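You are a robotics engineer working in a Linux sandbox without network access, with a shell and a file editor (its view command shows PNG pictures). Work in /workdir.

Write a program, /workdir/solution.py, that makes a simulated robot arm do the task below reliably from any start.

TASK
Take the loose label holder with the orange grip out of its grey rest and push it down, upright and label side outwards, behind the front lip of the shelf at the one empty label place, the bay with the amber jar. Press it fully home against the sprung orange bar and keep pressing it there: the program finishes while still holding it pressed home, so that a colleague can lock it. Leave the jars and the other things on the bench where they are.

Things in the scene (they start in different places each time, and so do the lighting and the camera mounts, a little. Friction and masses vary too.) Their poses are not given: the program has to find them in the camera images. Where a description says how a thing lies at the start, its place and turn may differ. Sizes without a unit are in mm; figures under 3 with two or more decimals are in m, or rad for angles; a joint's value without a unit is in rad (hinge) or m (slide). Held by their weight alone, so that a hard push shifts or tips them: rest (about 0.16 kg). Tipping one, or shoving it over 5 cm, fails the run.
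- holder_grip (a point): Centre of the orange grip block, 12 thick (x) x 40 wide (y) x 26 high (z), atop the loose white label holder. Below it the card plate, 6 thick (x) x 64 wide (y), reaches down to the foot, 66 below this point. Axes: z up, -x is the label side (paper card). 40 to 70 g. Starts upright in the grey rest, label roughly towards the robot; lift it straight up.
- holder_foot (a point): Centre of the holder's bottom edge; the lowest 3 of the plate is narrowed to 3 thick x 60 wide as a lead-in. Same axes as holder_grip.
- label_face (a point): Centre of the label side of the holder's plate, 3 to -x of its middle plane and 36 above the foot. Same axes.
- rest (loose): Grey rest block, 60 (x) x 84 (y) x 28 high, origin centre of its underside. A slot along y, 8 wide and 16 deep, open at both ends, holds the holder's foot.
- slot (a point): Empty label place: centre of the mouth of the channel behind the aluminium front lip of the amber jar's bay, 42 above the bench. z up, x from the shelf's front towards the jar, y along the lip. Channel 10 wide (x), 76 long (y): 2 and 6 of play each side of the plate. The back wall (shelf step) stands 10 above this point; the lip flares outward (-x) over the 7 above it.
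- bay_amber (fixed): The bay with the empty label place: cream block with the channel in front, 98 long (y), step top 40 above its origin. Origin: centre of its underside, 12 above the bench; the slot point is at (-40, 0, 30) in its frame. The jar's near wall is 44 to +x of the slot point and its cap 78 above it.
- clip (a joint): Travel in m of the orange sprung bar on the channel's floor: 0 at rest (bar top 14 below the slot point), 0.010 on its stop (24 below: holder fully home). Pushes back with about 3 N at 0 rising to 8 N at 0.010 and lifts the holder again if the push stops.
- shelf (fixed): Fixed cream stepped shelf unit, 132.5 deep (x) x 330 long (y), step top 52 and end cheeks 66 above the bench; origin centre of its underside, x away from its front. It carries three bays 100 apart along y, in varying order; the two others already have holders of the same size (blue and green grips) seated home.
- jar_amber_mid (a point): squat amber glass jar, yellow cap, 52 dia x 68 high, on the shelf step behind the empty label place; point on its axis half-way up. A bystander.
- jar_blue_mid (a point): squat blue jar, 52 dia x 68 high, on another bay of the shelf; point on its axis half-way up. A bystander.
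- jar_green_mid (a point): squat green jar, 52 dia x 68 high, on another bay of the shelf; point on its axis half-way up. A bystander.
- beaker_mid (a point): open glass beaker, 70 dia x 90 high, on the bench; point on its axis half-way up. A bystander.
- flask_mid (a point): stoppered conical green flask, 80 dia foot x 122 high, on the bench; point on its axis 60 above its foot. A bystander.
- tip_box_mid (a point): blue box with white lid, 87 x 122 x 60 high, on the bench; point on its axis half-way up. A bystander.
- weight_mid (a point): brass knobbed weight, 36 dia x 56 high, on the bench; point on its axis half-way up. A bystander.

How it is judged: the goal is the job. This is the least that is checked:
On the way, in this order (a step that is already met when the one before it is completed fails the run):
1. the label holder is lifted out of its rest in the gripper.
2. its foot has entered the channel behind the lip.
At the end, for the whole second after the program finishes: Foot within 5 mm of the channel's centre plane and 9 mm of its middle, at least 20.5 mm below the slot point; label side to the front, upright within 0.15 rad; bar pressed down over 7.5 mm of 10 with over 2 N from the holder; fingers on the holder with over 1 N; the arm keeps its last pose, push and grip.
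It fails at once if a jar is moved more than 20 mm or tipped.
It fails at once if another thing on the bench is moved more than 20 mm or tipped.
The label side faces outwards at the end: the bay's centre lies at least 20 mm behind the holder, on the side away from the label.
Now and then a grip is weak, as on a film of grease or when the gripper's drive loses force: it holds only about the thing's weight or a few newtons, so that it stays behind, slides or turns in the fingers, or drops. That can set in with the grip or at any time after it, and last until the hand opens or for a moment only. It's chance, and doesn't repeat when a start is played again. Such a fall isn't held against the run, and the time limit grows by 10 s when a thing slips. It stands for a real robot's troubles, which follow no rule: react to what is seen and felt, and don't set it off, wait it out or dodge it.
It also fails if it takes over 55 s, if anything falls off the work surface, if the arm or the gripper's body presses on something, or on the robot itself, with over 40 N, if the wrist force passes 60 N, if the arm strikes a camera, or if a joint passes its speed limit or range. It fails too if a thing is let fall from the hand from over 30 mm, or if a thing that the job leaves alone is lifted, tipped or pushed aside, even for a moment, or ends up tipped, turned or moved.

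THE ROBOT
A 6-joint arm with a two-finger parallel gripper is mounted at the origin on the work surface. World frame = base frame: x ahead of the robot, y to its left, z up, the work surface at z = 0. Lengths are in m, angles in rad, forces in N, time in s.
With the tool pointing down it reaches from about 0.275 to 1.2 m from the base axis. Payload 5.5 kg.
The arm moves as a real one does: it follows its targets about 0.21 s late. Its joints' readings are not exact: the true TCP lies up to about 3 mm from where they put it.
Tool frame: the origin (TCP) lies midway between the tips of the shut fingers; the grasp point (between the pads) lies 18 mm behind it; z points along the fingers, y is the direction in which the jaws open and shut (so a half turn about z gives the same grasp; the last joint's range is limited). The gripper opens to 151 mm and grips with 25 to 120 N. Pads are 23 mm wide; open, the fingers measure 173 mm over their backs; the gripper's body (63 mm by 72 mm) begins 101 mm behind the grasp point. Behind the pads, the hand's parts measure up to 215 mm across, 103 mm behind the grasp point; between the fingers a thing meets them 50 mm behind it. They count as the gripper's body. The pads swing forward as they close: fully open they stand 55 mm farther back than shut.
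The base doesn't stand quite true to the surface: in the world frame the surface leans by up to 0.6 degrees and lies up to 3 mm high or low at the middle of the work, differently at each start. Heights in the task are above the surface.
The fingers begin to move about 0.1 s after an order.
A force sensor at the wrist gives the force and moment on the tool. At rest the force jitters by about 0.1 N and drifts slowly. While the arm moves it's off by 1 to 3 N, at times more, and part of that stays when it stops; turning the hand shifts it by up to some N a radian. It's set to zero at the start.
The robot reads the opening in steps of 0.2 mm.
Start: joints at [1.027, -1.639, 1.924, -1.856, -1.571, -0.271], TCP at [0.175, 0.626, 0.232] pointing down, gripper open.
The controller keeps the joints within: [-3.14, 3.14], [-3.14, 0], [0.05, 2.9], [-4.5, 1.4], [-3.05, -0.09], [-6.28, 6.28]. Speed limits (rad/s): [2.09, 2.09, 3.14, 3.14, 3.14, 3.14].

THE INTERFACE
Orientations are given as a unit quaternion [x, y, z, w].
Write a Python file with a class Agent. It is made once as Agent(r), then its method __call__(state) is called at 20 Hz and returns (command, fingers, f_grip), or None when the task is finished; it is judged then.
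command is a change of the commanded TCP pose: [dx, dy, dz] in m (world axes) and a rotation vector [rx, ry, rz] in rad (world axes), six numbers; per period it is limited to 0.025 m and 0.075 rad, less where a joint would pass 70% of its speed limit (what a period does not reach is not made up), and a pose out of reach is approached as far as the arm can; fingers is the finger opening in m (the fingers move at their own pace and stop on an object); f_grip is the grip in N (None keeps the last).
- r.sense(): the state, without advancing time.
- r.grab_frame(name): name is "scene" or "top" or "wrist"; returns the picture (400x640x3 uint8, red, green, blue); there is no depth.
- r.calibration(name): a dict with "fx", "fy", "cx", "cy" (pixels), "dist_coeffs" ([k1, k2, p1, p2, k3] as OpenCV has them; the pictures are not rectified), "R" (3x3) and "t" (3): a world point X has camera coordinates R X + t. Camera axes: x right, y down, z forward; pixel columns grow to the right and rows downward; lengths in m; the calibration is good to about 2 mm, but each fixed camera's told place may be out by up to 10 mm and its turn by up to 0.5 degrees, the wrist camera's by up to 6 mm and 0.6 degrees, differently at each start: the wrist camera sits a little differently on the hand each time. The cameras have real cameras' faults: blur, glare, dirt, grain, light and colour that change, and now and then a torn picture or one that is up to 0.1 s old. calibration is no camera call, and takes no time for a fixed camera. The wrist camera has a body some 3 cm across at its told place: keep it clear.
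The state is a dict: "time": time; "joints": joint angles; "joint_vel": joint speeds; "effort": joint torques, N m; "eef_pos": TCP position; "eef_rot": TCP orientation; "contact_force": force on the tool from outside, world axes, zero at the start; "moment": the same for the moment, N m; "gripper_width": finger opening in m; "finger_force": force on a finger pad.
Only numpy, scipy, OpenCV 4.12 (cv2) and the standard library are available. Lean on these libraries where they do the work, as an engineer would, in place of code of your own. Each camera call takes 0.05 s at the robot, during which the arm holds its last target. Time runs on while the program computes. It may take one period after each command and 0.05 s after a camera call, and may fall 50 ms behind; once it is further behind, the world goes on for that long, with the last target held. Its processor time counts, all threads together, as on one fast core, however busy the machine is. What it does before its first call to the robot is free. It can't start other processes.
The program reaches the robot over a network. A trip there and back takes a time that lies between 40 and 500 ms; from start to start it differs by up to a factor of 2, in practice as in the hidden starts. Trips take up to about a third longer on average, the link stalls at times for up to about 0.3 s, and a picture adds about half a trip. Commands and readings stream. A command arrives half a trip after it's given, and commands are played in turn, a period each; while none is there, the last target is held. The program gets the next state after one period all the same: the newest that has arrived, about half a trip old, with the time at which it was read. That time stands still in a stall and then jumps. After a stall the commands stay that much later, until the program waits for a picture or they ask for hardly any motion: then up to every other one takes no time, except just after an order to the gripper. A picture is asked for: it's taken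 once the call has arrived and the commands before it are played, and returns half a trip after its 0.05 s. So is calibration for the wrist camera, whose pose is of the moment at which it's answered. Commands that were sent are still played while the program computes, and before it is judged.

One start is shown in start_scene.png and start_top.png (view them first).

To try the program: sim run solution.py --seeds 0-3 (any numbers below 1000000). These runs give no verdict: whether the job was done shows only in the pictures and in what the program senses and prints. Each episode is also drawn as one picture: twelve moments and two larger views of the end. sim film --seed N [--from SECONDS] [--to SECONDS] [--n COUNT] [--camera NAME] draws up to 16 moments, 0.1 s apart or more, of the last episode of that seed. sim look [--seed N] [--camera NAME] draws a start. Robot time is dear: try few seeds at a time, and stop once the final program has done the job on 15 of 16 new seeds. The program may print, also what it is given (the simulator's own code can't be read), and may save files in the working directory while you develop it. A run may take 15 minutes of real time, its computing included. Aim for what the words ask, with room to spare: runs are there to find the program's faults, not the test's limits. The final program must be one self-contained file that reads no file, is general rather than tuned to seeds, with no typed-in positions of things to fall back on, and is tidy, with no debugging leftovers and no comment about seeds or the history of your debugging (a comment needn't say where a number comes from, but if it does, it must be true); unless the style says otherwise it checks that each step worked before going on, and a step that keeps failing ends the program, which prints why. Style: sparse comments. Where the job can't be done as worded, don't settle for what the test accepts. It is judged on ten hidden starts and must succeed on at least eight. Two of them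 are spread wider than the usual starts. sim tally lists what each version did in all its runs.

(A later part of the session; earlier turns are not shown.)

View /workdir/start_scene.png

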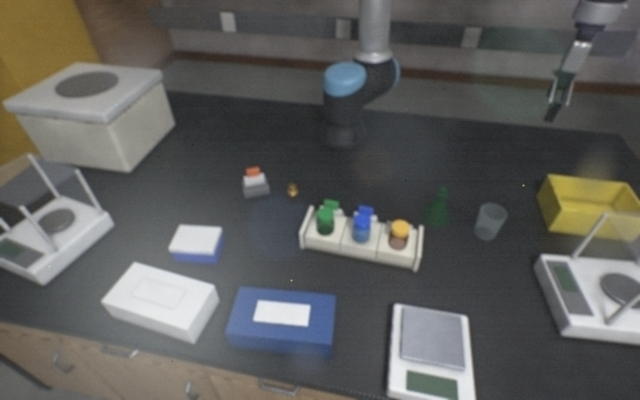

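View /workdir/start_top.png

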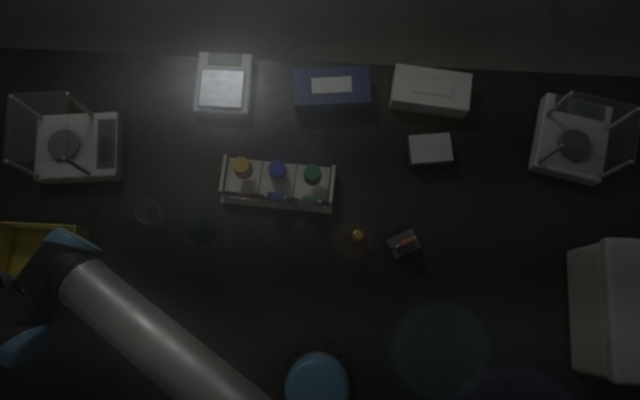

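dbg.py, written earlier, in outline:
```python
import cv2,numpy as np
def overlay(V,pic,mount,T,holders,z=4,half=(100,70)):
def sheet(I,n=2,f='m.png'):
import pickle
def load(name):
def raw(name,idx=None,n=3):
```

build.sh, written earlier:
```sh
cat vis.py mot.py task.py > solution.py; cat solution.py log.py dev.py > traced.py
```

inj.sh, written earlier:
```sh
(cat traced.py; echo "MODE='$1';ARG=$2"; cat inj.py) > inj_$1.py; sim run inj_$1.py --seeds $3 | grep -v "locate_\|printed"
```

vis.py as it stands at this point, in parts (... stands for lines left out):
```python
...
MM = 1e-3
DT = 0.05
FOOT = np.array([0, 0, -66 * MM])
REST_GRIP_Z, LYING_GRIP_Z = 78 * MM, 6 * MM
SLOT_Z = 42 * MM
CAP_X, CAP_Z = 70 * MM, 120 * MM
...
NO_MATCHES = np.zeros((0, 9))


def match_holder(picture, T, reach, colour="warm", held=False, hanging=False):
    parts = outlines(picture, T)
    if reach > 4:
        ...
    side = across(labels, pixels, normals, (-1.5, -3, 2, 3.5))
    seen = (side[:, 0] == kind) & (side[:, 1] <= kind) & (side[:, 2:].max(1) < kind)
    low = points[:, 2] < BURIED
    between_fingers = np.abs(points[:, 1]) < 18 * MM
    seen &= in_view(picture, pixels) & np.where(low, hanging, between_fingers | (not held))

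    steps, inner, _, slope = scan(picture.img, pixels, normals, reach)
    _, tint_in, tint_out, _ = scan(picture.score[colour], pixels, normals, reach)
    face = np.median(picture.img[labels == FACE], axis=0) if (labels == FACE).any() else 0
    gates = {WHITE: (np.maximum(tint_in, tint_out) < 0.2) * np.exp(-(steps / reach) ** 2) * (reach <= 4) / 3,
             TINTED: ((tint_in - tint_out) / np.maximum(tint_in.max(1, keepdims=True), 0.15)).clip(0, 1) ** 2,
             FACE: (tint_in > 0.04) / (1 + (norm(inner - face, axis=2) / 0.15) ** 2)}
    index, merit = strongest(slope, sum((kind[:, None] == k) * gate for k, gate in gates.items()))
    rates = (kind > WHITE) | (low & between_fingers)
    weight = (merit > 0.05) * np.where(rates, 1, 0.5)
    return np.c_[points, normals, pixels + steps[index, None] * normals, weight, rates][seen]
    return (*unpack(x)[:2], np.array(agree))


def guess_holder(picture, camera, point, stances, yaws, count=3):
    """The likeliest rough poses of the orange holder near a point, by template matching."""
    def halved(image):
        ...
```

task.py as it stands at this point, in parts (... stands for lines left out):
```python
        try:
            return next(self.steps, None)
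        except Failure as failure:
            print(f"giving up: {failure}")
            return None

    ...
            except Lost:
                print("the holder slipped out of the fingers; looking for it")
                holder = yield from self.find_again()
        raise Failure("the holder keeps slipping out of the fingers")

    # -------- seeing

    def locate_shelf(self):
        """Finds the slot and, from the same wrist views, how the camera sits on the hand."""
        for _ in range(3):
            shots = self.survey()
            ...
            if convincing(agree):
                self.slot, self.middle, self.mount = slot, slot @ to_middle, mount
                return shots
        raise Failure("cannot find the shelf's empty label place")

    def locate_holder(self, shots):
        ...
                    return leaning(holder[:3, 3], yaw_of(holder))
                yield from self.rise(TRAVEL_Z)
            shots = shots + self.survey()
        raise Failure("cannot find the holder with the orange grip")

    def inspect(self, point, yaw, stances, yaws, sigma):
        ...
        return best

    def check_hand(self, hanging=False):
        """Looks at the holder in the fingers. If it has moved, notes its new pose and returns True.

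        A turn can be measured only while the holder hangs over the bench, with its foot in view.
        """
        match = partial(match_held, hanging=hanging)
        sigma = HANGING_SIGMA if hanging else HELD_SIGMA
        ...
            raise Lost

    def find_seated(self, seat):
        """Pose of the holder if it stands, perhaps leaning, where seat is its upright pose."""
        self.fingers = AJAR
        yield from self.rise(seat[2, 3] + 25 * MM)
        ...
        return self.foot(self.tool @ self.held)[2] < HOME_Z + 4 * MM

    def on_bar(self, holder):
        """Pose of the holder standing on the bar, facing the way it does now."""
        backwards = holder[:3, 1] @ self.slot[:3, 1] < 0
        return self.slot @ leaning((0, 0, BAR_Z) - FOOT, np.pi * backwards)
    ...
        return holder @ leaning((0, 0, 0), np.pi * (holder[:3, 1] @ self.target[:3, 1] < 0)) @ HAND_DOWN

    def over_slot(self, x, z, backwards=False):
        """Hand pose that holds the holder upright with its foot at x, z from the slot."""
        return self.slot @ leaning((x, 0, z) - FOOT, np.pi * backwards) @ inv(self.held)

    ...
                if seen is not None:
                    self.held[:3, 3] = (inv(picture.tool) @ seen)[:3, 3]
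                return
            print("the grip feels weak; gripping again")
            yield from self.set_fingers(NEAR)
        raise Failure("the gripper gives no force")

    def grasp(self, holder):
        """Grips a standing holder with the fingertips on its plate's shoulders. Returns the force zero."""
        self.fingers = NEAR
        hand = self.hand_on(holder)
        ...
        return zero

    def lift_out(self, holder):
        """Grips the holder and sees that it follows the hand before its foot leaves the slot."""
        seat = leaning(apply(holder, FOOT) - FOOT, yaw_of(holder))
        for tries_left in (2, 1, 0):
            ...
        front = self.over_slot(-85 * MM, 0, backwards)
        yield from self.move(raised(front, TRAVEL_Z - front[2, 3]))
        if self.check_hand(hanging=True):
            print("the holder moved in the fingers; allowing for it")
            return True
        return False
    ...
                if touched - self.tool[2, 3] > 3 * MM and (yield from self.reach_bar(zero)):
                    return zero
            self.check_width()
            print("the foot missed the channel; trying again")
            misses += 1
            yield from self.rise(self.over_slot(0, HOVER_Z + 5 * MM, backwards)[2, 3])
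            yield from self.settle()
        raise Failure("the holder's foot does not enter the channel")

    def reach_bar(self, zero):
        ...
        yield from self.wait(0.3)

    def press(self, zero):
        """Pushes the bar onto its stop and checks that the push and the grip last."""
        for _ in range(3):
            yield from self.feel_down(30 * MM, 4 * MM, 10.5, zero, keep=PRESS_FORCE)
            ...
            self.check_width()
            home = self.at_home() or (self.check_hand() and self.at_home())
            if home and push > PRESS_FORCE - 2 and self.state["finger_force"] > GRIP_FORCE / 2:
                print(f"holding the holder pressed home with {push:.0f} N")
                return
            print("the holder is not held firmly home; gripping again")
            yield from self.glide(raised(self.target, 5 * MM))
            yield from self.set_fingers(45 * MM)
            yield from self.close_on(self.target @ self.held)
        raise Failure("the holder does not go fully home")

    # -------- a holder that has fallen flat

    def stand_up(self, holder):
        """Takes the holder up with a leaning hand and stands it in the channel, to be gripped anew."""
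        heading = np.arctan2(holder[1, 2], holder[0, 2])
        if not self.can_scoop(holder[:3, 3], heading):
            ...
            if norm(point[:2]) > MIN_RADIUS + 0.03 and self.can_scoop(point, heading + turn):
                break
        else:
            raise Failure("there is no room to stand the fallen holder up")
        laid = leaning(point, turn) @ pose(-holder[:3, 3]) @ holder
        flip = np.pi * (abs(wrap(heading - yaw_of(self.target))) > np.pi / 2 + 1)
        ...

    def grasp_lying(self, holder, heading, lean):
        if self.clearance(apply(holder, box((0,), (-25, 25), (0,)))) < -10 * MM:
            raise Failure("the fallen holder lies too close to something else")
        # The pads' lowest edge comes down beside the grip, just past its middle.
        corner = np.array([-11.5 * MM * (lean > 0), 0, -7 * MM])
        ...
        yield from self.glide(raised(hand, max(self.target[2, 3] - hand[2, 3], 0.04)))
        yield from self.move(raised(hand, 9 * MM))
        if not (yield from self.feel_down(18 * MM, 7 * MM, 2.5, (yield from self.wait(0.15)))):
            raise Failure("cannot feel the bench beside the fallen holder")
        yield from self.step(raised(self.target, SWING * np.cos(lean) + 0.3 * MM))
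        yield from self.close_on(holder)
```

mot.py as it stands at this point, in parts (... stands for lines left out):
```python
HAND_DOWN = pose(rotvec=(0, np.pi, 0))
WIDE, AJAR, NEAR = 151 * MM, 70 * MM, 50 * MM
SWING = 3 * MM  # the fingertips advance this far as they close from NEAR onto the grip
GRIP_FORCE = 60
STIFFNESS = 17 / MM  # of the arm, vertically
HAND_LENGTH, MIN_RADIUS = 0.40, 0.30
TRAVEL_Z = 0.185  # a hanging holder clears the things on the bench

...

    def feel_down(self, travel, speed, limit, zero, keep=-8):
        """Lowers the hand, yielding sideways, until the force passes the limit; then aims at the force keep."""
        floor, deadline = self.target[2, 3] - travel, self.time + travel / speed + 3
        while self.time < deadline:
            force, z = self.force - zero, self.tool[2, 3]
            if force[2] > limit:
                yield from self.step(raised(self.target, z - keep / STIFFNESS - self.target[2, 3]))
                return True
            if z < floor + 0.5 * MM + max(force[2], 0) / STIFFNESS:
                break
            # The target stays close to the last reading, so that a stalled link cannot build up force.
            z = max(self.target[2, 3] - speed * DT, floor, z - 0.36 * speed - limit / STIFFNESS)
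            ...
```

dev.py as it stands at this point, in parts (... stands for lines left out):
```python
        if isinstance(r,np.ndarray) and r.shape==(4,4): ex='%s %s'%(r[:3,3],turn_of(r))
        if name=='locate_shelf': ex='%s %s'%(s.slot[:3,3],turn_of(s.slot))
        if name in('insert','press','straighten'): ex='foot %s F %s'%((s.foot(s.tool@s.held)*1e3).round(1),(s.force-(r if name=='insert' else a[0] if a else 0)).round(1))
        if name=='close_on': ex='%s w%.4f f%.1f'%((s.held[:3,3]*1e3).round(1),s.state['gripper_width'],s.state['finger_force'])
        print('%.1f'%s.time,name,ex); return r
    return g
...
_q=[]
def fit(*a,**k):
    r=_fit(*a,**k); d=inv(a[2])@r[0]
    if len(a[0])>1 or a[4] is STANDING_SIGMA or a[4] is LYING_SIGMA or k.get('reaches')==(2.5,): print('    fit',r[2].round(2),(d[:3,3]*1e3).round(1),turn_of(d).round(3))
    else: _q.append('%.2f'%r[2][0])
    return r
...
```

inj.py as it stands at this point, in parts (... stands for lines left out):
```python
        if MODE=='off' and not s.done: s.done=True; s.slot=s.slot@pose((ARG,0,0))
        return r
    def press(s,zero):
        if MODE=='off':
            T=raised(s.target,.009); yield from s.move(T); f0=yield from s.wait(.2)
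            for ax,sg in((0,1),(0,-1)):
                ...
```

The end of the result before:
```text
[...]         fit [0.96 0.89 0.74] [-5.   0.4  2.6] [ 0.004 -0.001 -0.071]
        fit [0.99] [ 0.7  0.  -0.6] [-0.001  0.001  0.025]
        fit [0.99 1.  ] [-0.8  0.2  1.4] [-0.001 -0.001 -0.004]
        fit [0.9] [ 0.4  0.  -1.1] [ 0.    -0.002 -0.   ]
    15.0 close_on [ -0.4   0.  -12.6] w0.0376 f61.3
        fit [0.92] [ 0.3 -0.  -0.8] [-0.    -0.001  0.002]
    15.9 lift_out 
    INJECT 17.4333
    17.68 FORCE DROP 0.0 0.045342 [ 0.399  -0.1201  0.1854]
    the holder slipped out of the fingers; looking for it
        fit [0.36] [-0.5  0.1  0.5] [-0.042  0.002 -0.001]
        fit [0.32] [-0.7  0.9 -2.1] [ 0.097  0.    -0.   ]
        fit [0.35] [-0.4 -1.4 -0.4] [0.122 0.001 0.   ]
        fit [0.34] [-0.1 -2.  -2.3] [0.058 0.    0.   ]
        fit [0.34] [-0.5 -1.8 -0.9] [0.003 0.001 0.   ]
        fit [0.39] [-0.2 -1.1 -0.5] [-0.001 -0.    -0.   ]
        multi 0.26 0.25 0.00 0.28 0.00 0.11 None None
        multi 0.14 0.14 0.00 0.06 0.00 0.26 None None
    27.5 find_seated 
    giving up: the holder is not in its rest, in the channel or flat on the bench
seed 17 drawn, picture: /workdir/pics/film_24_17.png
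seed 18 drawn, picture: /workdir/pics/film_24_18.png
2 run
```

```bash
cd /workdir; rm m.png; python3 -c "
from dbg import *
A=load('d/run_217090_5342');B=load('d/run_217090_6079');print(len(A),len(B))
sheet([np.ascontiguousarray(l[1][...,::-1]) for l in A[9:15]+B[9:15]],3)"
```

View /workdir/m.png

```text
16 16
```

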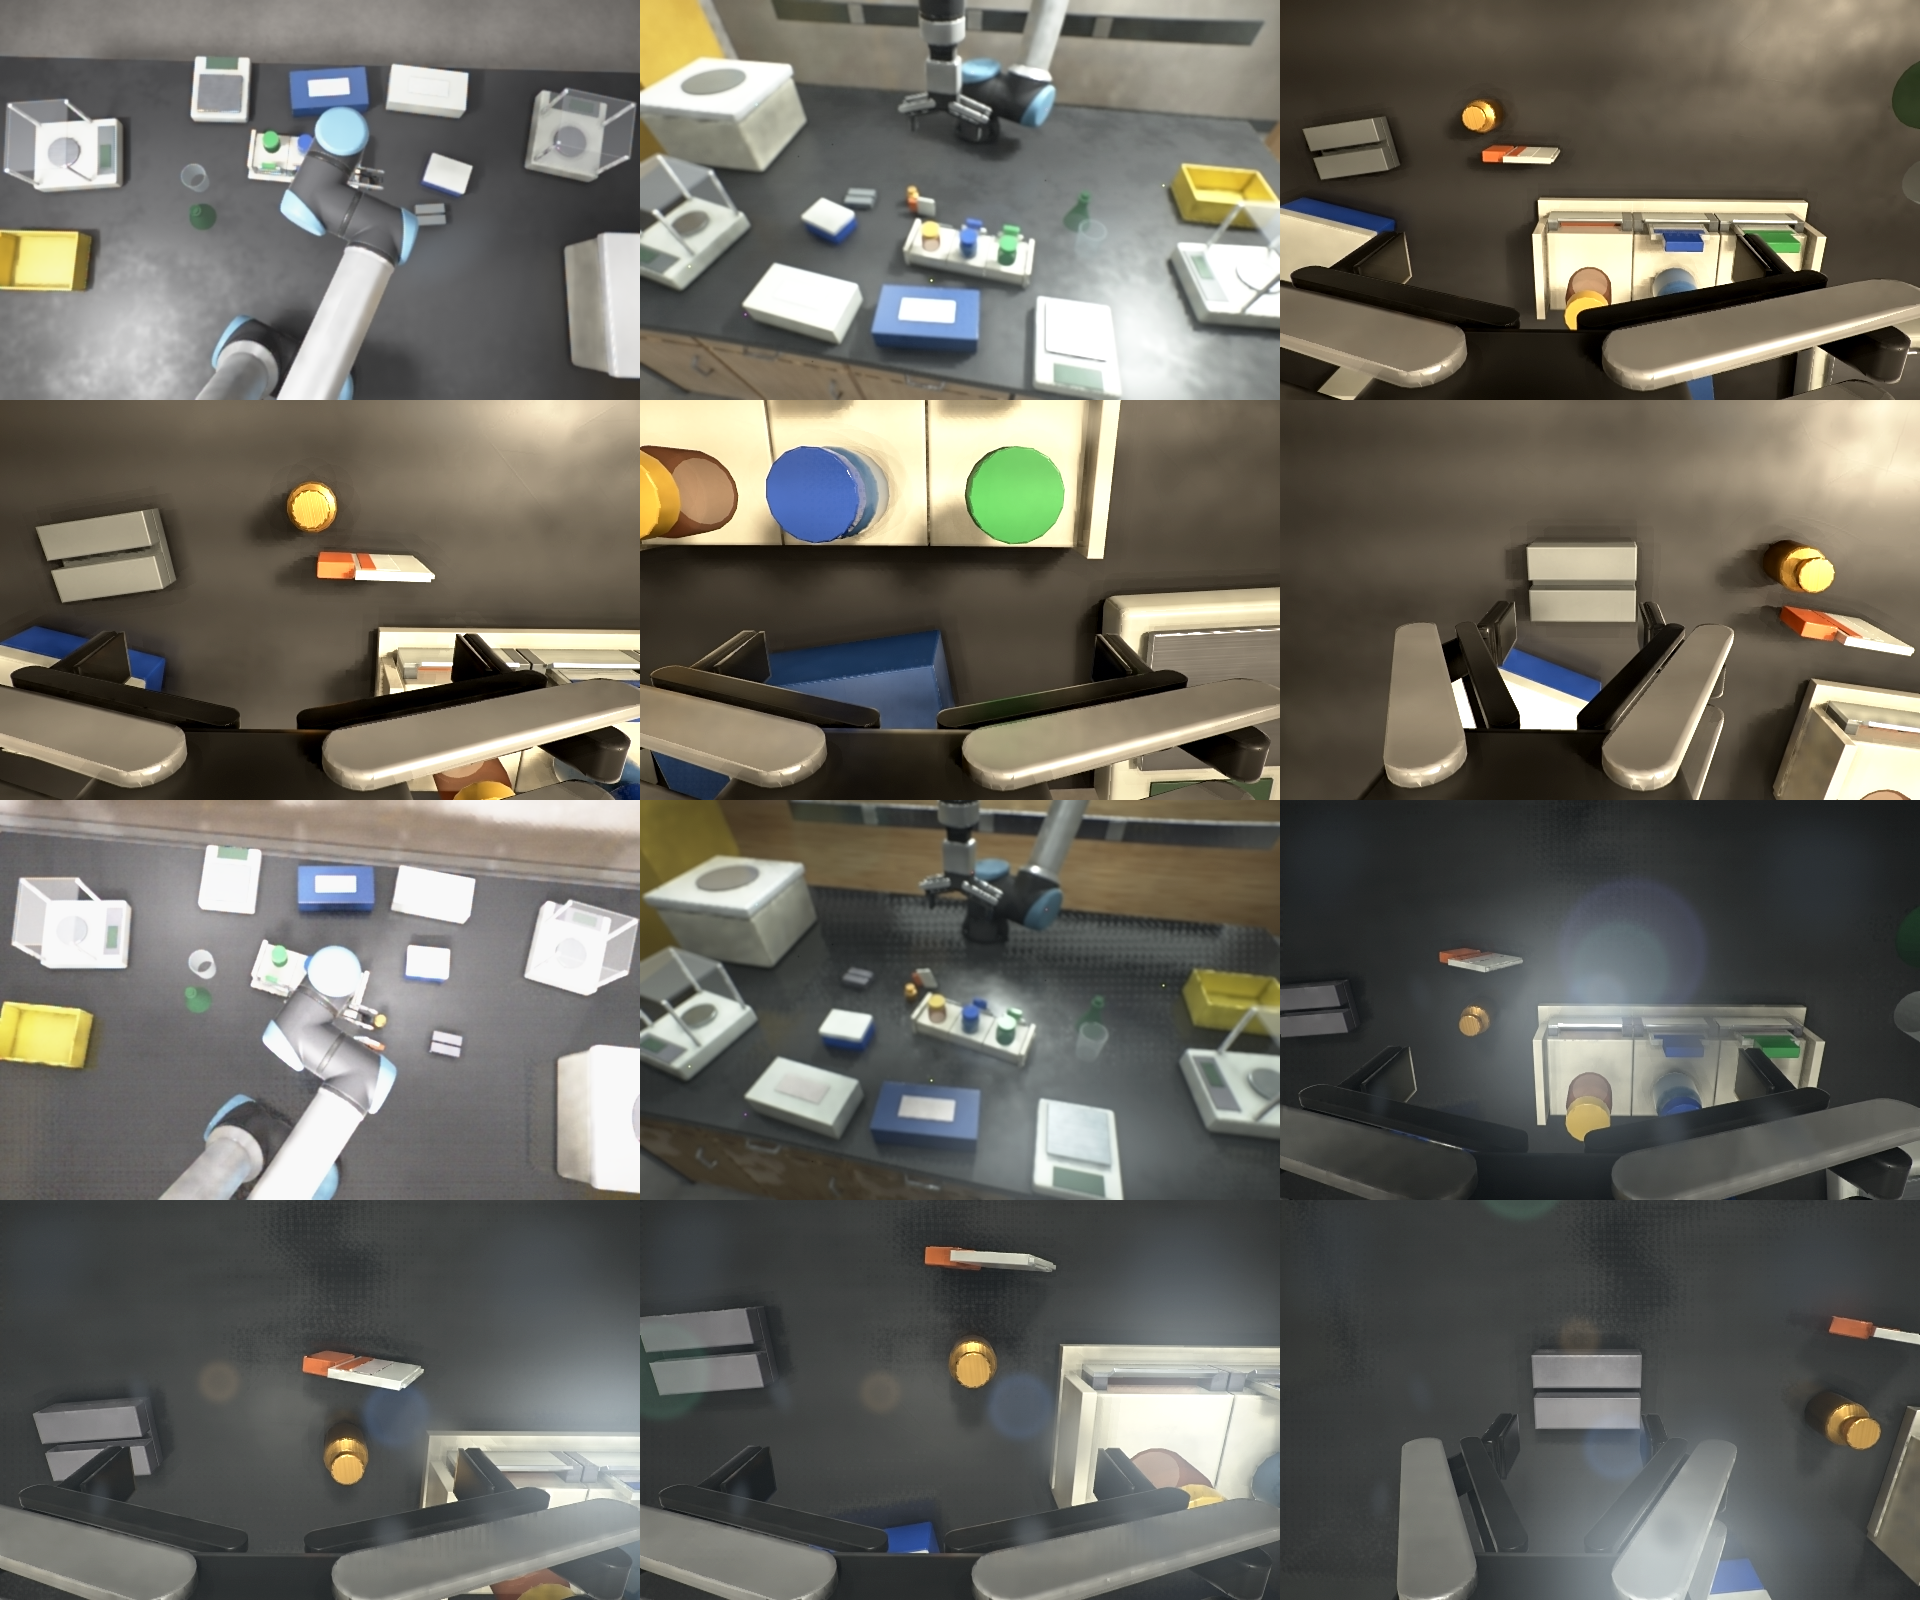

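```bash
cd /workdir; python3 - <<'E'
s=open('vis.py').read()
a=s.index("def guess_holder(")
s=s[:a]+'''def guess_holder(picture, camera, point, stance, yaws):
    """The likeliest turns and places of the orange holder near a point, by template matching."""
    def halved(image):
        return cv2.resize(image.astype(np.float32), None, fx=0.5, fy=0.5, interpolation=cv2.INTER_AREA)

    half, reach = 64, 50
    to_camera = inv(camera)
    point = np.array([*point[:2], stance[2, 3]])
    centre = picture.project(apply(to_camera, point))
    window = cv2.getRectSubPix(picture.score["warm"], (2 * (half + reach),) * 2, tuple(centre - 0.5))
    window = halved(window.clip(0, 0.3))
    guesses = []
    for yaw in yaws:
        T = leaning((*point[:2], 0), yaw) @ stance
        labels = paint(outlines(picture, to_camera @ T), (2 * half,) * 2, centre - half)
        _, score, _, at = cv2.minMaxLoc(cv2.matchTemplate(window, halved(labels > WHITE), cv2.TM_CCOEFF_NORMED))
        T[:3, 3] = picture.on_plane(camera, centre + 2 * np.array(at) - reach, point[2])
        plate = picture.project(apply(to_camera @ T, box((0,), (-22, 0, 22), (-35, -45, -55))))
        whiteness = sample(picture.img, plate[None]).min(2).clip(0, 1).mean()
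        guesses.append((score + 0.3 * whiteness * (stance[2, 2] < 0.5), T))
    return [T for _, T in sorted(guesses, key=lambda guess: -guess[0])[:2]]
'''
s=s.replace("held=False, hanging=False):",'held=False, whole=False):\n    """Edge matches for a holder. With held, fingers hide its sides; with whole, its foot is in view."""').replace("np.where(low, hanging, between_fingers | (not held))","np.where(low, whole, free)").replace("    between_fingers = np.abs(points[:, 1]) < 18 * MM\n","    free = (np.abs(points[:, 1]) < 18 * MM) | (not held)\n").replace("low & between_fingers","low & free")
s=s.replace("(reach <= 4) / 3","(reach <= 4 or whole) / 3")
open('vis.py','w').write(s)
E
cat > task.py <<'E'


# ---------------------------------------------------------------- the job

GOOD_FIT = 0.55
HOVER_Z = 16 * MM
AIMS = np.array([-0.5, -5, 5, -10, 10]) * MM  # across the channel
PRESS_FORCE = 14
SCOOP = np.radians(45)  # lean of the hand that takes up a fallen holder

IN_REST = [pose((0, 0, REST_GRIP_Z))]
FALLEN = ([pose((0, 0, LYING_GRIP_Z), (0, side * 1.5, 0)) for side in (1, -1)]
          + [pose((0, 0, 32 * MM), (side * np.pi / 2, 0, 0)) for side in (1, -1)] + [pose(-FOOT)])

# Expected errors in x, y, z and in the turns about them.
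SHELF_SIGMA = [20 * MM, 20 * MM, 3 * MM, 0.007, 0.007, 0.1]
SEATED_SIGMA = [2 * MM, 6 * MM, 2 * MM, 0.01, 0.1, 0.04]
HELD_SIGMA = [0.7 * MM, 0.1 * MM, 6 * MM, 0.005, 0.005, 0.01]
HANGING_SIGMA = [0.5 * MM, 0.5 * MM, 6 * MM, 0.005, 0.1, 0.01]


def resting_sigma(holder):
    axes = np.abs(holder[:3, :3].T)
    return np.r_[axes @ (10 * MM, 10 * MM, 4 * MM), axes @ (0.01, 0.01, 0.2)]


def moved(before, after):
    change = inv(before) @ after
    return abs(change[2, 3]) > 3 * MM or abs(turn_of(change)[1]) > 0.035


def convincing(agree):
    return agree.mean() > GOOD_FIT and agree.min() > 0.3


def on_edge(holder):
    return abs(holder[2, 1]) > 0.5


class Lost(Exception):
    """The holder is not between the fingers."""


class Agent(Arm):
    def __init__(self, r):
        super().__init__(r)
        self.slot = None  # pose of the empty slot
        self.middle = None  # pose of the middle bay's slot
        self.rest = None  # pose of the holder standing in its rest
        self.held = HAND_DOWN  # pose of the holder in the hand
        self.thickness = GRIP_WIDTH  # of the part between the fingers
        self.clutter = []
        self.steps = self.run()

    def __call__(self, state):
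        self.state = state
        try:
            return next(self.steps, None)
        except Failure as failure:
            print(f"giving up: {failure}")
            return None

    def run(self):
        shots = yield from self.locate_shelf()
        holder = self.rest = yield from self.locate_holder(shots)
        for _ in range(4):
            try:
                if holder[2, 2] < 0.5:
                    holder = yield from self.stand_up(holder)
                if self.in_channel(holder):
                    zero = yield from self.grasp(holder)
                    yield from self.straighten()
                else:
                    yield from self.lift_out(holder)
                    zero = yield from self.insert()
                yield from self.press(zero)
                return
            except Lost:
                print("the holder is not in the fingers; looking for it")
                holder = yield from self.find_again()
        raise Failure("the holder keeps slipping out of the fingers")

    # -------- seeing

    def locate_shelf(self):
        """Finds the slot and, from the same wrist views, how the camera sits on the hand."""
        shots = []
        for attempt in range(3):
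            shots += self.survey()
            found = find_shelf(shots)
            if found is None:
                continue
            rough, seated = found
            to_middle = pose((0, sum(place[1, 3] for _, place in seated) / 3, 0))
            pictures = []
            for y, z, turn, lean in ((0.07, 0.45, -1.5, 0), (0.03, 0.32, -0.3, 0.22), (-0.04, 0.30, 0, 0)):
                eye = apply(rough @ to_middle, (0, y, z + 0.02 * attempt))
                pictures.append((yield from self.look_from(eye, yaw_of(rough) + turn + 0.25 * attempt, lean)))
            slot, mount, agree = fit(pictures, self.mount, rough, partial(match_shelf, seated=seated),
                                     SHELF_SIGMA + MOUNT_SIGMA, (50, 6, 4, 2.5))
            if convincing(agree):
                self.slot, self.middle, self.mount = slot, slot @ to_middle, mount
                return shots
        raise Failure("cannot find the shelf's empty label place")

    def locate_holder(self, shots):
        tried = []
        for attempt in range(4):
            points = [p for p in self.orange_spots(shots, REST_GRIP_Z)
                      if sum(norm(p - q) < 30 * MM for q in tried) < 2]
            if points:
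                tried.append(points[0])
                # The label faces roughly towards the robot.
                yaws = np.arctan2(points[0][1], points[0][0]) / 3 + np.radians(np.arange(-85, 90, 10))
                holder = yield from self.inspect_standing(points[0], 0.4 * (attempt % 2), yaws)
                if holder is not None:
                    self.note_clutter(shots)
                    return leaning(holder[:3, 3], yaw_of(holder))
                yield from self.rise(TRAVEL_Z)
            shots = shots + self.survey()
        raise Failure("cannot find the holder with the orange grip")

    def orange_spots(self, shots, z):
        return [p for _, p in spots(shots, "orange", z, 25 * MM, 12)
                if self.shelf_distance(p) > 10 * MM and MIN_RADIUS - 20 * MM < norm(p[:2]) < 0.9]

    def note_clutter(self, shots):
        """Notes the weight, the flask and the tip box as discs to keep clear of."""
        for colour, radius in (("yellow", 20 * MM), ("green", 45 * MM), ("blue", 60 * MM)):
            self.clutter += [(p, radius) for score, p in spots(shots, colour, 30 * MM, 36 * MM, 10)
                             if score > 0.15 and self.shelf_distance(p) > 20 * MM]

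    def inspect_standing(self, point, yaw, yaws):
        """Pose of a holder standing near the point, from two wrist views; None if they show none."""
        lean = -0.3 if norm(point[:2] - (0.11, 0)) > MIN_RADIUS + 0.02 else 0
        self.fingers = WIDE
        first = yield from self.look_from(apply(leaning(point, yaw), (0.12 * lean - 0.085, 0, 0.23)), yaw, lean)
        holder = self.recognise(first, point, IN_REST, yaws, match_holder)
        if holder is None:
            return None
        self.fingers = AJAR
        yield from self.move(leaning(apply(holder, (0.02, 0, 0.025)), yaw_of(holder)) @ HAND_DOWN)
        for _ in range(2):
            refined, _, agree = fit([first, self.snap()], self.mount, holder, match_holder, resting_sigma(holder))
            if convincing(agree):
                return refined
        return None

    def inspect_fallen(self, point):
        match = partial(match_holder, whole=True)
        yaw = yaw_of(self.target)
        below = leaning((*point[:2], 0), yaw)
        first = yield from self.look_from(apply(below, (-0.07, 0.05, 0.34)), yaw, 0)
        second = yield from self.look_from(apply(below, (-0.03, -0.07, 0.34)), yaw, 0)
        for picture in (first, second):
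            holder = self.recognise(picture, point, FALLEN, np.radians(np.arange(0, 360, 12)), match)
            if holder is not None:
                sides = [fit([first, second], self.mount, holder @ leaning((0, 0, 0), turn), match,
                             resting_sigma(holder)) for turn in (0, np.pi)]
                holder, _, agree = max(sides, key=lambda side: side[2].mean())
                if convincing(agree):
                    return holder
        return None

    def recognise(self, picture, point, stances, yaws, match):
        camera = picture.tool @ self.mount
        guesses = [guess for stance in stances for guess in guess_holder(picture, camera, point, stance, yaws)]
        return self.best_fit(picture, guesses, match)

    def best_fit(self, picture, guesses, match, sigma=None, **options):
        best, to_beat = None, GOOD_FIT
        for guess in guesses:
            holder, _, (agree,) = fit([picture], self.mount, guess, match, sigma or resting_sigma(guess), **options)
            if agree > to_beat:
                best, to_beat = holder, agree + 0.04
            if agree > 0.9:
                break
        return best

    def check_hand(self, hanging=False):
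        """Looks at the holder in the fingers. If it has moved, notes its new pose and returns True.

        A turn can be measured only while the holder hangs over the bench, with its foot in view.
        """
        self.check_width()
        if self.thickness < GRIP_WIDTH:
            return False  # it is edge-on to the camera
        match = partial(match_holder, held=True, whole=hanging)
        sigma = HANGING_SIGMA if hanging else HELD_SIGMA
        for _ in range(2):
            picture = self.snap()
            expected = picture.tool @ self.held
            holder = self.best_fit(picture, [expected], match, sigma, reaches=(2.5,))
            if holder is not None and not moved(expected, holder):
                return False
        turns = sorted(np.arange(-4, 5) * 0.07, key=abs) if hanging else [0]
        guesses = [raised(expected, -slide * MM) @ pose(rotvec=(0, turn, 0))
                   for turn in turns for slide in (0, 8, 17, -8, -17)]
        holder = self.best_fit(picture, guesses, match, sigma, reaches=(4, 2.5))
        if holder is None or not moved(expected, holder):
            return False
        self.held = inv(picture.tool) @ holder
        return True

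    def check_width(self):
        if abs(self.state["gripper_width"] + PAD_SQUEEZE - self.thickness) > 3.5 * MM:
            raise Lost

    def grip_is_firm(self):
        return self.state["finger_force"] > 0.7 * GRIP_FORCE

    def find_seated(self, seat):
        """Pose of the holder if it stands, perhaps leaning, where seat is its upright pose."""
        yield from self.rise(seat[2, 3] + 25 * MM)
        self.fingers = AJAR
        yield from self.move(self.hand_on(raised(seat, 25 * MM)))
        guesses = [seat @ pose(FOOT, (0, lean, 0)) @ pose(-FOOT) for lean in (0, -0.09, 0.09, -0.2, 0.2, -0.3)]
        for _ in range(2):
            holder = self.best_fit(self.snap(), guesses, match_holder, SEATED_SIGMA, pivot=FOOT)
            if holder is not None:
                return holder
        return None

    def find_again(self):
        yield from self.set_fingers(NEAR)
        for seat in (self.rest, self.on_bar(self.target @ self.held)):
            if norm(self.target[:2, 3] - seat[:2, 3]) < 30 * MM:
                holder = yield from self.find_seated(seat)
                if holder is not None:
                    return holder
        yield from self.rise(TRAVEL_Z)
        self.fingers = WIDE
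        above = (2 * self.target[:2, 3] + self.rest[:2, 3]) / 3
        yield from self.move(leaning((above[0] + 0.02, above[1], 0.27), yaw_of(self.slot)) @ HAND_DOWN)
        picture = self.snap()
        shots = self.survey() + 2 * [(picture, picture.tool @ self.mount)]
        for point in self.orange_spots(shots, 25 * MM)[:3]:
            holder = None
            if norm(point[:2] - self.rest[:2, 3]) < 50 * MM:
                holder = yield from self.find_seated(self.rest)
            if holder is None:
                self.fingers = WIDE
                holder = yield from self.inspect_fallen(point)
            if holder is not None:
                return holder
        raise Failure("the holder is not in its rest, in the channel or lying free on the bench")

    # -------- where things are

    def shelf_distance(self, point):
        local = apply(inv(self.middle), point)[..., :2] - (40 * MM, 0)
        return norm((np.abs(local) - (67 * MM, 165 * MM)).clip(0), axis=-1)

    def clearance(self, points):
        discs = self.clutter + [(apply(self.rest, (0, y * MM, 0)), 35 * MM) for y in (-15, 15)]
        return np.min([self.shelf_distance(points)] + [norm(points[:, :2] - p[:2], axis=1) - r for p, r in discs])

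    def foot(self, holder):
        return apply(inv(self.slot) @ holder, FOOT)

    def foot_height(self):
        return self.foot(self.tool @ self.held)[2]

    def in_channel(self, holder):
        x, y, z = self.foot(holder)
        return abs(x) < 8 * MM and abs(y) < 12 * MM and z < -5 * MM and holder[:3, 0] @ self.slot[:3, 0] > 0

    def on_bar(self, holder):
        """Pose of the holder standing on the bar, facing the way it does now."""
        backwards = holder[:3, 1] @ self.slot[:3, 1] < 0
        return self.slot @ leaning((0, 0, BAR_Z) - FOOT, np.pi * backwards)

    def hand_on(self, holder):
        """Hand pose pointing down along the holder; the camera takes the far side to save a half turn."""
        return holder @ leaning((0, 0, 0), np.pi * (holder[:3, 1] @ self.target[:3, 1] < -0.5)) @ HAND_DOWN

    def over_slot(self, x, z, backwards=False):
        """Hand pose that holds the holder upright with its foot at x, z from the slot."""
        return self.slot @ leaning((x, 0, z) - FOOT, np.pi * backwards) @ inv(self.held)

    # -------- handling

    def close_on(self, holder, thickness=GRIP_WIDTH):
        self.thickness = thickness
        self.held = inv(self.target) @ holder
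        self.held[1, 3] = 0
        for _ in range(3):
            yield from self.set_fingers(0)
            self.check_width()
            if self.grip_is_firm():
                return
            print("the grip feels weak; gripping again")
            yield from self.release()
        raise Failure("the gripper gives too little force")

    def release(self):
        yield from self.set_fingers(self.thickness + 12 * MM)

    def grasp(self, holder):
        """Grips a standing holder with the fingertips on its plate's shoulders. Returns the force zero."""
        self.fingers = NEAR
        hand = self.hand_on(holder)
        yield from self.glide(hand @ pose((0, 0, -20 * MM)))
        yield from self.move(hand @ pose((0, 0, 10 * MM)))
        zero = yield from self.wait(0.1)
        if not (yield from self.feel_down(16 * MM, 7 * MM, 2, zero)):
            raise Lost
        yield from self.step(self.target @ pose((0, 0, 0.3 * MM - SWING)))
        yield from self.close_on(holder)
        picture = self.snap()
        seen = self.best_fit(picture, [picture.tool @ self.held], partial(match_holder, held=True), HELD_SIGMA,
                             reaches=(2.5,))
        if seen is not None:
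            self.held = inv(picture.tool) @ seen
        return zero

    def lift_out(self, holder):
        """Grips the holder and sees that it follows the hand before its foot leaves the slot."""
        seat = leaning(apply(holder, FOOT) - FOOT, yaw_of(holder))
        for _ in range(3):
            zero = yield from self.grasp(holder)
            yield from self.move(self.target @ pose((0, 0, -9 * MM)))
            if not self.check_hand() and self.grip_is_firm():
                if holder[2, 2] < np.cos(0.03):
                    yield from self.glide(self.target @ pose((0, 0, -18 * MM)))
                return
            print("the holder is not held firmly; setting it down to grip again")
            yield from self.feel_down(9 * MM, 7 * MM, 2, zero)
            yield from self.release()
            holder = yield from self.find_seated(seat)
            if holder is None:
                raise Lost
        raise Failure("the holder keeps moving in the fingers")

    def carry(self, backwards):
        """Brings the holder in front of the slot. True if it has moved in the fingers."""
        yield from self.rise(TRAVEL_Z)
        self.check_width()
        front = self.over_slot(-85 * MM, 0, backwards)
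        yield from self.move(raised(front, TRAVEL_Z - front[2, 3]))
        return self.check_hand(hanging=True)

    def insert(self, backwards=False):
        """Lowers the foot into the channel until it rides on the sprung bar. Returns the force zero."""
        misses, unsure = 0, True
        for _ in AIMS:
            if unsure and (yield from self.carry(backwards)):
                print("the holder moved in the fingers; allowing for it")
                misses = 0
            yield from self.move(self.over_slot(AIMS[misses], HOVER_Z, backwards))
            self.check_width()
            zero = yield from self.wait(0.1)
            entered = yield from self.feel_for_bar(zero)
            self.check_width()
            if entered:
                return zero
            print("the foot missed the channel; trying again")
            misses += 1
            yield from self.rise(max(self.over_slot(0, HOVER_Z, backwards)[2, 3], self.tool[2, 3] + 5 * MM))
            yield from self.settle()
            unsure = self.check_hand()
        raise Failure("the holder's foot does not enter the channel")

    def feel_for_bar(self, zero):
        """True once the foot meets something that gives way, as only the bar does."""
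        inwards = self.slot[:3, 0]
        for _ in range(5):
            if not (yield from self.feel_down(self.foot_height() - BAR_Z + 22 * MM, 10 * MM, 2.5, zero, keep=0)):
                return False
            if self.foot_height() > BAR_Z / 2 and (self.force - zero) @ inwards > 0.8:
                yield from self.step(pose(2 * MM * inwards + (0, 0, 0.5 * MM)) @ self.target)  # off the lip's flare
                yield from self.wait(0.4)
                continue
            if (yield from self.feel_down(4.5 * MM, 6 * MM, 10, zero)):
                return False
            if (self.force - zero)[2] > 2:
                if self.foot_height() > BAR_Z / 2:
                    yield from self.wait(0.3)
                    self.check_hand()
                if self.foot_height() < BAR_Z / 2:
                    return True
        return False

    def straighten(self):
        _, y, z = self.foot(self.target @ self.held)
        yield from self.glide(pose(y * self.slot[:3, 1]) @ self.over_slot(0, z + MM))
        yield from self.wait(0.3)

    def press(self, zero):
        """Pushes the bar onto its stop and checks that the push and the grip last."""
        for _ in range(3):
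            yield from self.feel_down(30 * MM, 4 * MM, 10.5, zero, keep=PRESS_FORCE)
            yield from self.wait(0.3)
            for _ in range(8):
                push = ((yield from self.wait(0.25)) - zero)[2]
                if abs(push - PRESS_FORCE) < 2.5:
                    break
                yield from self.step(raised(self.target, (push - PRESS_FORCE) / STIFFNESS))
                yield from self.wait(0.35)
            self.check_width()
            if abs(self.foot_height() - HOME_Z) > 4 * MM:
                self.check_hand()
            if push > PRESS_FORCE - 2.5 and self.foot_height() < HOME_Z + 4 * MM and self.grip_is_firm():
                print(f"holding the holder pressed home with {push:.0f} N")
                return
            print("the holder is not held firmly home; gripping again")
            # The bar keeps the plate's shoulders against the fingertips meanwhile.
            yield from self.glide(raised(self.target, 3 * MM))
            yield from self.set_fingers(NEAR)
            yield from self.close_on(self.target @ self.held)
        raise Failure("the holder does not go fully home")

    # -------- a holder that has fallen over

    def stand_up(self, holder):
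        """Takes the holder up with a leaning hand and stands it in the channel, to be gripped anew."""
        heading = np.arctan2(holder[1, 2], holder[0, 2])
        if not self.can_scoop(holder, heading):
            holder, heading = yield from self.lay_clear(holder, heading)
        yield from self.grasp_fallen(holder, heading, SCOOP)
        # The arm cannot reach the channel with the hand leaning towards the base.
        yield from self.insert(backwards=holder[2, 0] < -0.5)
        yield from self.glide(raised(self.target, 3.5 * MM))
        seat = self.on_bar(self.target @ self.held)
        yield from self.release()
        yield from self.rise(seat[2, 3] + 35 * MM)
        holder = yield from self.find_seated(seat)
        if holder is None:
            raise Lost
        return holder

    def finger_room(self, holder, along=0):
        fingers = box((-24, 24), (0,), (-12, 0, 12)) if on_edge(holder) else box((0,), (-37, 37), (-12, 0, 12))
        return self.clearance(apply(holder, fingers + (0, 0, along)))

    def can_scoop(self, holder, heading):
        frame = leaning(holder[:3, 3], heading)
        wrist = apply(frame, (HAND_LENGTH * np.sin(SCOOP), 0, 0))
        links = apply(frame, box((25, 50, 75), (-48, -24, 0, 24, 48), (0,)))
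        body = apply(frame, box((120,), (-60, 0, 60), (0,)))
        over_jars = apply(inv(self.slot), body)[:, 0].max() > 30 * MM and self.shelf_distance(body).min() == 0
        return (norm(wrist[:2]) > MIN_RADIUS + 0.08 and not over_jars
                and min(self.finger_room(holder), self.clearance(links)) > 3 * MM)

    def lay_clear(self, holder, heading):
        """Moves a fallen holder as little as it takes to make room for the leaning hand."""
        shifts, turns = np.linspace(-0.16, 0.16, 9), np.radians(np.arange(-120, 121, 30))
        for x, y, turn in sorted(itertools.product(shifts, shifts, turns), key=lambda m: norm((*m[:2], 0.08 * m[2]))):
            laid = leaning(holder[:3, 3] + (x, y, 0), turn) @ pose(-holder[:3, 3]) @ holder
            if (norm(laid[:2, 3]) > MIN_RADIUS + 0.03 and self.clearance(apply(laid, PLATE)) > 15 * MM
                    and self.can_scoop(laid, heading + turn)):
                break
        else:
            raise Failure("there is no room to stand the fallen holder up")
        along = max((0, -45 * MM), key=partial(self.finger_room, holder)) if on_edge(holder) else 0
        if self.finger_room(holder, along) <= 0:
            raise Failure("the fallen holder lies too close to something else")
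        flip = np.pi * (abs(wrap(heading - yaw_of(self.target))) > 2.4)
        yield from self.grasp_fallen(holder, heading + flip, 0, along)
        yield from self.glide(raised(self.target, 0.07))
        yield from self.glide(raised(laid @ inv(self.held), 0.07))
        yield from self.move(raised(laid @ inv(self.held), 3 * MM))
        self.check_width()
        yield from self.feel_down(8 * MM, 7 * MM, 2, (yield from self.wait(0.1)))
        yield from self.release()
        return laid, heading + turn

    def grasp_fallen(self, holder, heading, lean, along=0):
        if on_edge(holder):
            thickness = PLATE_THICKNESS if along else GRIP_THICKNESS
            hand = leaning(apply(holder, (0, 0, along)), heading, lean) @ HAND_DOWN @ pose((0, 0, 8 * MM))
        else:
            # The pads' lowest edge comes down to the bench beside the grip.
            thickness = GRIP_WIDTH
            point = apply(holder, (0, 0, 2 * MM)) + (0, 0, 9 * MM - LYING_GRIP_Z)
            hand = leaning(point, heading, lean) @ HAND_DOWN @ pose((11.5 * MM * (lean > 0), 0, 7 * MM))
        yield from self.rise(0.1)
        self.fingers = thickness + 12 * MM
        yield from self.glide(raised(hand, max(self.target[2, 3], 0.13) - hand[2, 3]))
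        yield from self.move(hand)
        if not on_edge(holder):
            if not (yield from self.feel_down(18 * MM, 7 * MM, 2.5, (yield from self.wait(0.1)))):
                raise Failure("cannot feel the bench beside the fallen holder")
            yield from self.step(raised(self.target, SWING * np.cos(lean) + MM))
        yield from self.close_on(holder, thickness)
E
python3 - <<'E'
s=open('/workdir/vis.py').read()
s=s.replace("REST_GRIP_Z, LYING","GRIP_WIDTH, GRIP_THICKNESS, PLATE_THICKNESS = 40 * MM, 12 * MM, 6 * MM\nREST_GRIP_Z, LYING",1);open('/workdir/vis.py','w').write(s)
s=open('/workdir/mot.py').read()
s=s.replace("GRIP_FORCE = 60\n","GRIP_FORCE = 60\nPAD_SQUEEZE = 2 * MM\n")
s=s.replace("            if z < floor + 0.5 * MM + max(force[2], 0) / STIFFNESS:\n","            emptied = self.state[\"gripper_width\"] < min(width - 4 * MM, NEAR - 8 * MM)\n            if emptied or z < floor + 0.5 * MM + max(force[2], 0) / STIFFNESS:\n").replace("travel / speed + 3\n","travel / speed + 3\n        width = self.state[\"gripper_width\"]\n")
open('/workdir/mot.py','w').write(s)
s=open('/workdir/dev.py').read()
s=s.replace(" or a[4] is STANDING_SIGMA or a[4] is LYING_SIGMA","").replace(">30",">42").replace("        if name=='close_on'","        if name=='find_again': ex+=str([(p[:2].round(3).tolist(),r) for p,r in s.clutter])\n        if name=='close_on'");open('/workdir/dev.py','w').write(s)
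E
sed -i "s/if MODE=='off':/if MODE=='wall':/" inj.py
sh build.sh; sh inj.sh off -0.004 15; sh inj.sh drop 0.13 17,18
```

```text
seed 15: ran (38.51 s, 0.28 s of it while the program computed)
  peaks (forces smoothed over 0.04 s; joint_speed as a share of its limit): {'wrist_N': 24.45, 'joint_speed': 0.61}
    LOG d/run_217651_6603
        fit [0.92 0.81 0.83] [ 0.7 -2.6 -1.2] [-0.     0.002  0.012]
        multi 0.93 [37.5 11.1 37.8] [ 0.0043  0.0008 -0.3096]
        fit [0.9  0.58] [-0.8  0.   1.3] [ 0.003 -0.005 -0.001]
    14.6 close_on [  0.    0.  -14.4] w0.0376 f61.1
        fit [0.72] [-0.1 -0.  -1.8] [-0.     0.001  0.001]
        fit [0.67] [-0.   0.  -0.2] [-0.     0.001  0.001]
    15.7 lift_out 
        fit [0.8] [ 0.  -0.  -0.3] [-0.    -0.006  0.001]
    19.1 carry 
    the foot missed the channel; trying again
        fit [0.83] [ 0.3  0.  -1.7] [ 0.    -0.001 -0.001]
    the foot missed the channel; trying again
        fit [0.83] [ 0.3  0.  -1.8] [ 0.    -0.001 -0.001]
    34.6 insert foot [  5.2   0.1 -18.3] F [-1.3 -0.8  4.9]
    holding the holder pressed home with 14 N
    37.1 press foot [  5.5   0.2 -24.5] F [-3.6 -2.  13.8]
seed 15 drawn, picture: /workdir/pics/film_25_15.png
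1 run
seed 17: stopped at 55.00 s: out of time (55.0 s, 0.78 s of it while the program computed)
  peaks (forces smoothed over 0.04 s; joint_speed as a share of its limit): {'wrist_N': 26.31, 'joint_speed': 0.49}
    LOG d/run_217681_5342
        fit [0.96 0.85 0.67] [2.8 3.8 2.3] [ 0.003 -0.002 -0.091]
        multi 0.97 [25.3 13.3 37.5] [0.0003 0.0005 0.0675]
        fit [0.97 0.93] [-0.3  0.1  0.5] [-0.     0.003  0.002]
    14.5 close_on [ -0.    0.  -13.9] w0.0376 f61.0
        fit [1.] [ 0.2  0.  -1.7] [-0. -0.  0.]
        fit [1.] [ 0.2  0.  -0.5] [-0.  0. -0.]
    15.5 lift_out 
    INJECT 17.0583
    17.31 FORCE DROP 0.0 0.046728 [ 0.4861 -0.0845  0.1851]
    the holder is not in the fingers; looking for it
        multi 0.10 0.12 0.14 0.20 0.91 [54.1 88.9 85.7] [ 1.5731 -0.0457 -0.039 ]
        fit [0.92 0.93] [ 0.2 -0.6 -0.1] [ 0.002 -0.002 -0.   ]
        fit [0.99 0.9 ] [-0.2  0.7 -0.1] [-0.002  0.002  0.001]
    23.4 find_again [ 0.4866 -0.1045  0.032 ] [-0.0672 -2.201   2.1903][([0.434, -0.14], 0.02), ([0.358, 0.708], 0.02), ([0.422, 0.372], 0.045), ([0.918, 0.32], 0.045), ([0.77, 0.088], 0.06), ([0.778, -0.008], 0.06), ([0.894, -0.084], 0.06), ([0.874, 0.096], 0.06), ([0.89, 0.004], 0.06), ([0.79, -0.092], 0.06), ([0.614, -0.284], 0.06), ([0.53, -0.316], 0.06)]
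    27.1 close_on [-45.    0.   -7.8] w0.0036 f60.6
    30.8 lay_clear 
    34.5 close_on [ 0.  0. -8.] w0.0089 f60.5
    39.2 carry 
    45.9 insert foot [  1.6  -0.2 -18.7] F [-0.6 -1.   4.5]
        multi 0.60 0.02 0.60 0.00 0.50 0.00 [-10.6  -2.9  26.3] [ 0.0092  0.1625 -0.0675]
    50.8 find_seated [ 0.5844 -0.0332  0.095 ] [ 0.0092  0.1625 -0.0675]
    50.8 stand_up [ 0.5844 -0.0332  0.095 ] [ 0.0092  0.1625 -0.0675]
    54.4 close_on [  1.1   0.  -14.2] w0.0376 f61.4
        fit [0.55] [ 0.2  0.  -0.3] [ 0.     0.    -0.001]
seed 18: stopped at 28.41 s: the force at the wrist passed 60 N (28.41 s, 0.58 s of it while the program computed)
  peaks (forces smoothed over 0.04 s; joint_speed as a share of its limit): {'wrist_N': 61.22, 'joint_speed': 0.52}
    LOG d/run_217681_6079
        fit [0.96 0.89 0.74] [-5.   0.4  2.6] [ 0.004 -0.001 -0.071]
        multi 0.99 [40.7  2.  34.9] [-0.001   0.0015 -0.1305]
        fit [1.   0.95] [-0.9  0.1  1.6] [-0.002 -0.001 -0.003]
    14.8 close_on [  0.    0.  -13.6] w0.0376 f61.2
        fit [0.91] [ 0.4  0.  -1.1] [ 0.    -0.002 -0.   ]
        fit [0.98] [ 0.4 -0.  -1.4] [ 0.    -0.001 -0.002]
    15.9 lift_out 
    16.93 FORCE DROP 30.960695564463094 0.039006 [ 0.3939 -0.3626  0.1828]
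    INJECT 17.4333
    the holder is not in the fingers; looking for it
        multi 0.73 0.72 0.97 [ 58.   80.4 108.8] [-0.6925 -1.4009 -0.7156]
        fit [0.94 0.99] [-2.6  0.3 -1. ] [-0.001 -0.02  -0.001]
        fit [0.7  0.75] [ 2.5 -0.3 -1. ] [ 0.     0.021 -0.001]
    24.3 find_again [ 0.3386 -0.0206  0.0083] [-0.7012 -1.4197 -0.7115][([0.438, -0.16], 0.02), ([0.378, 0.7], 0.02), ([0.382, 0.796], 0.02), ([0.998, 0.084], 0.02), ([0.446, 0.384], 0.045), ([0.926, 0.32], 0.045), ([0.606, 0.672], 0.045), ([0.794, -0.092], 0.06), ([0.882, 0.1], 0.06), ([0.778, 0.088], 0.06), ([0.874, -0.088], 0.06), ([0.778, 0.004], 0.06), ([0.898, 0.028], 0.06), ([0.63, -0.22], 0.06)]
seed 17 drawn, picture: /workdir/pics/film_27_17.png
seed 18 drawn, picture: /workdir/pics/film_27_18.png
2 run
```

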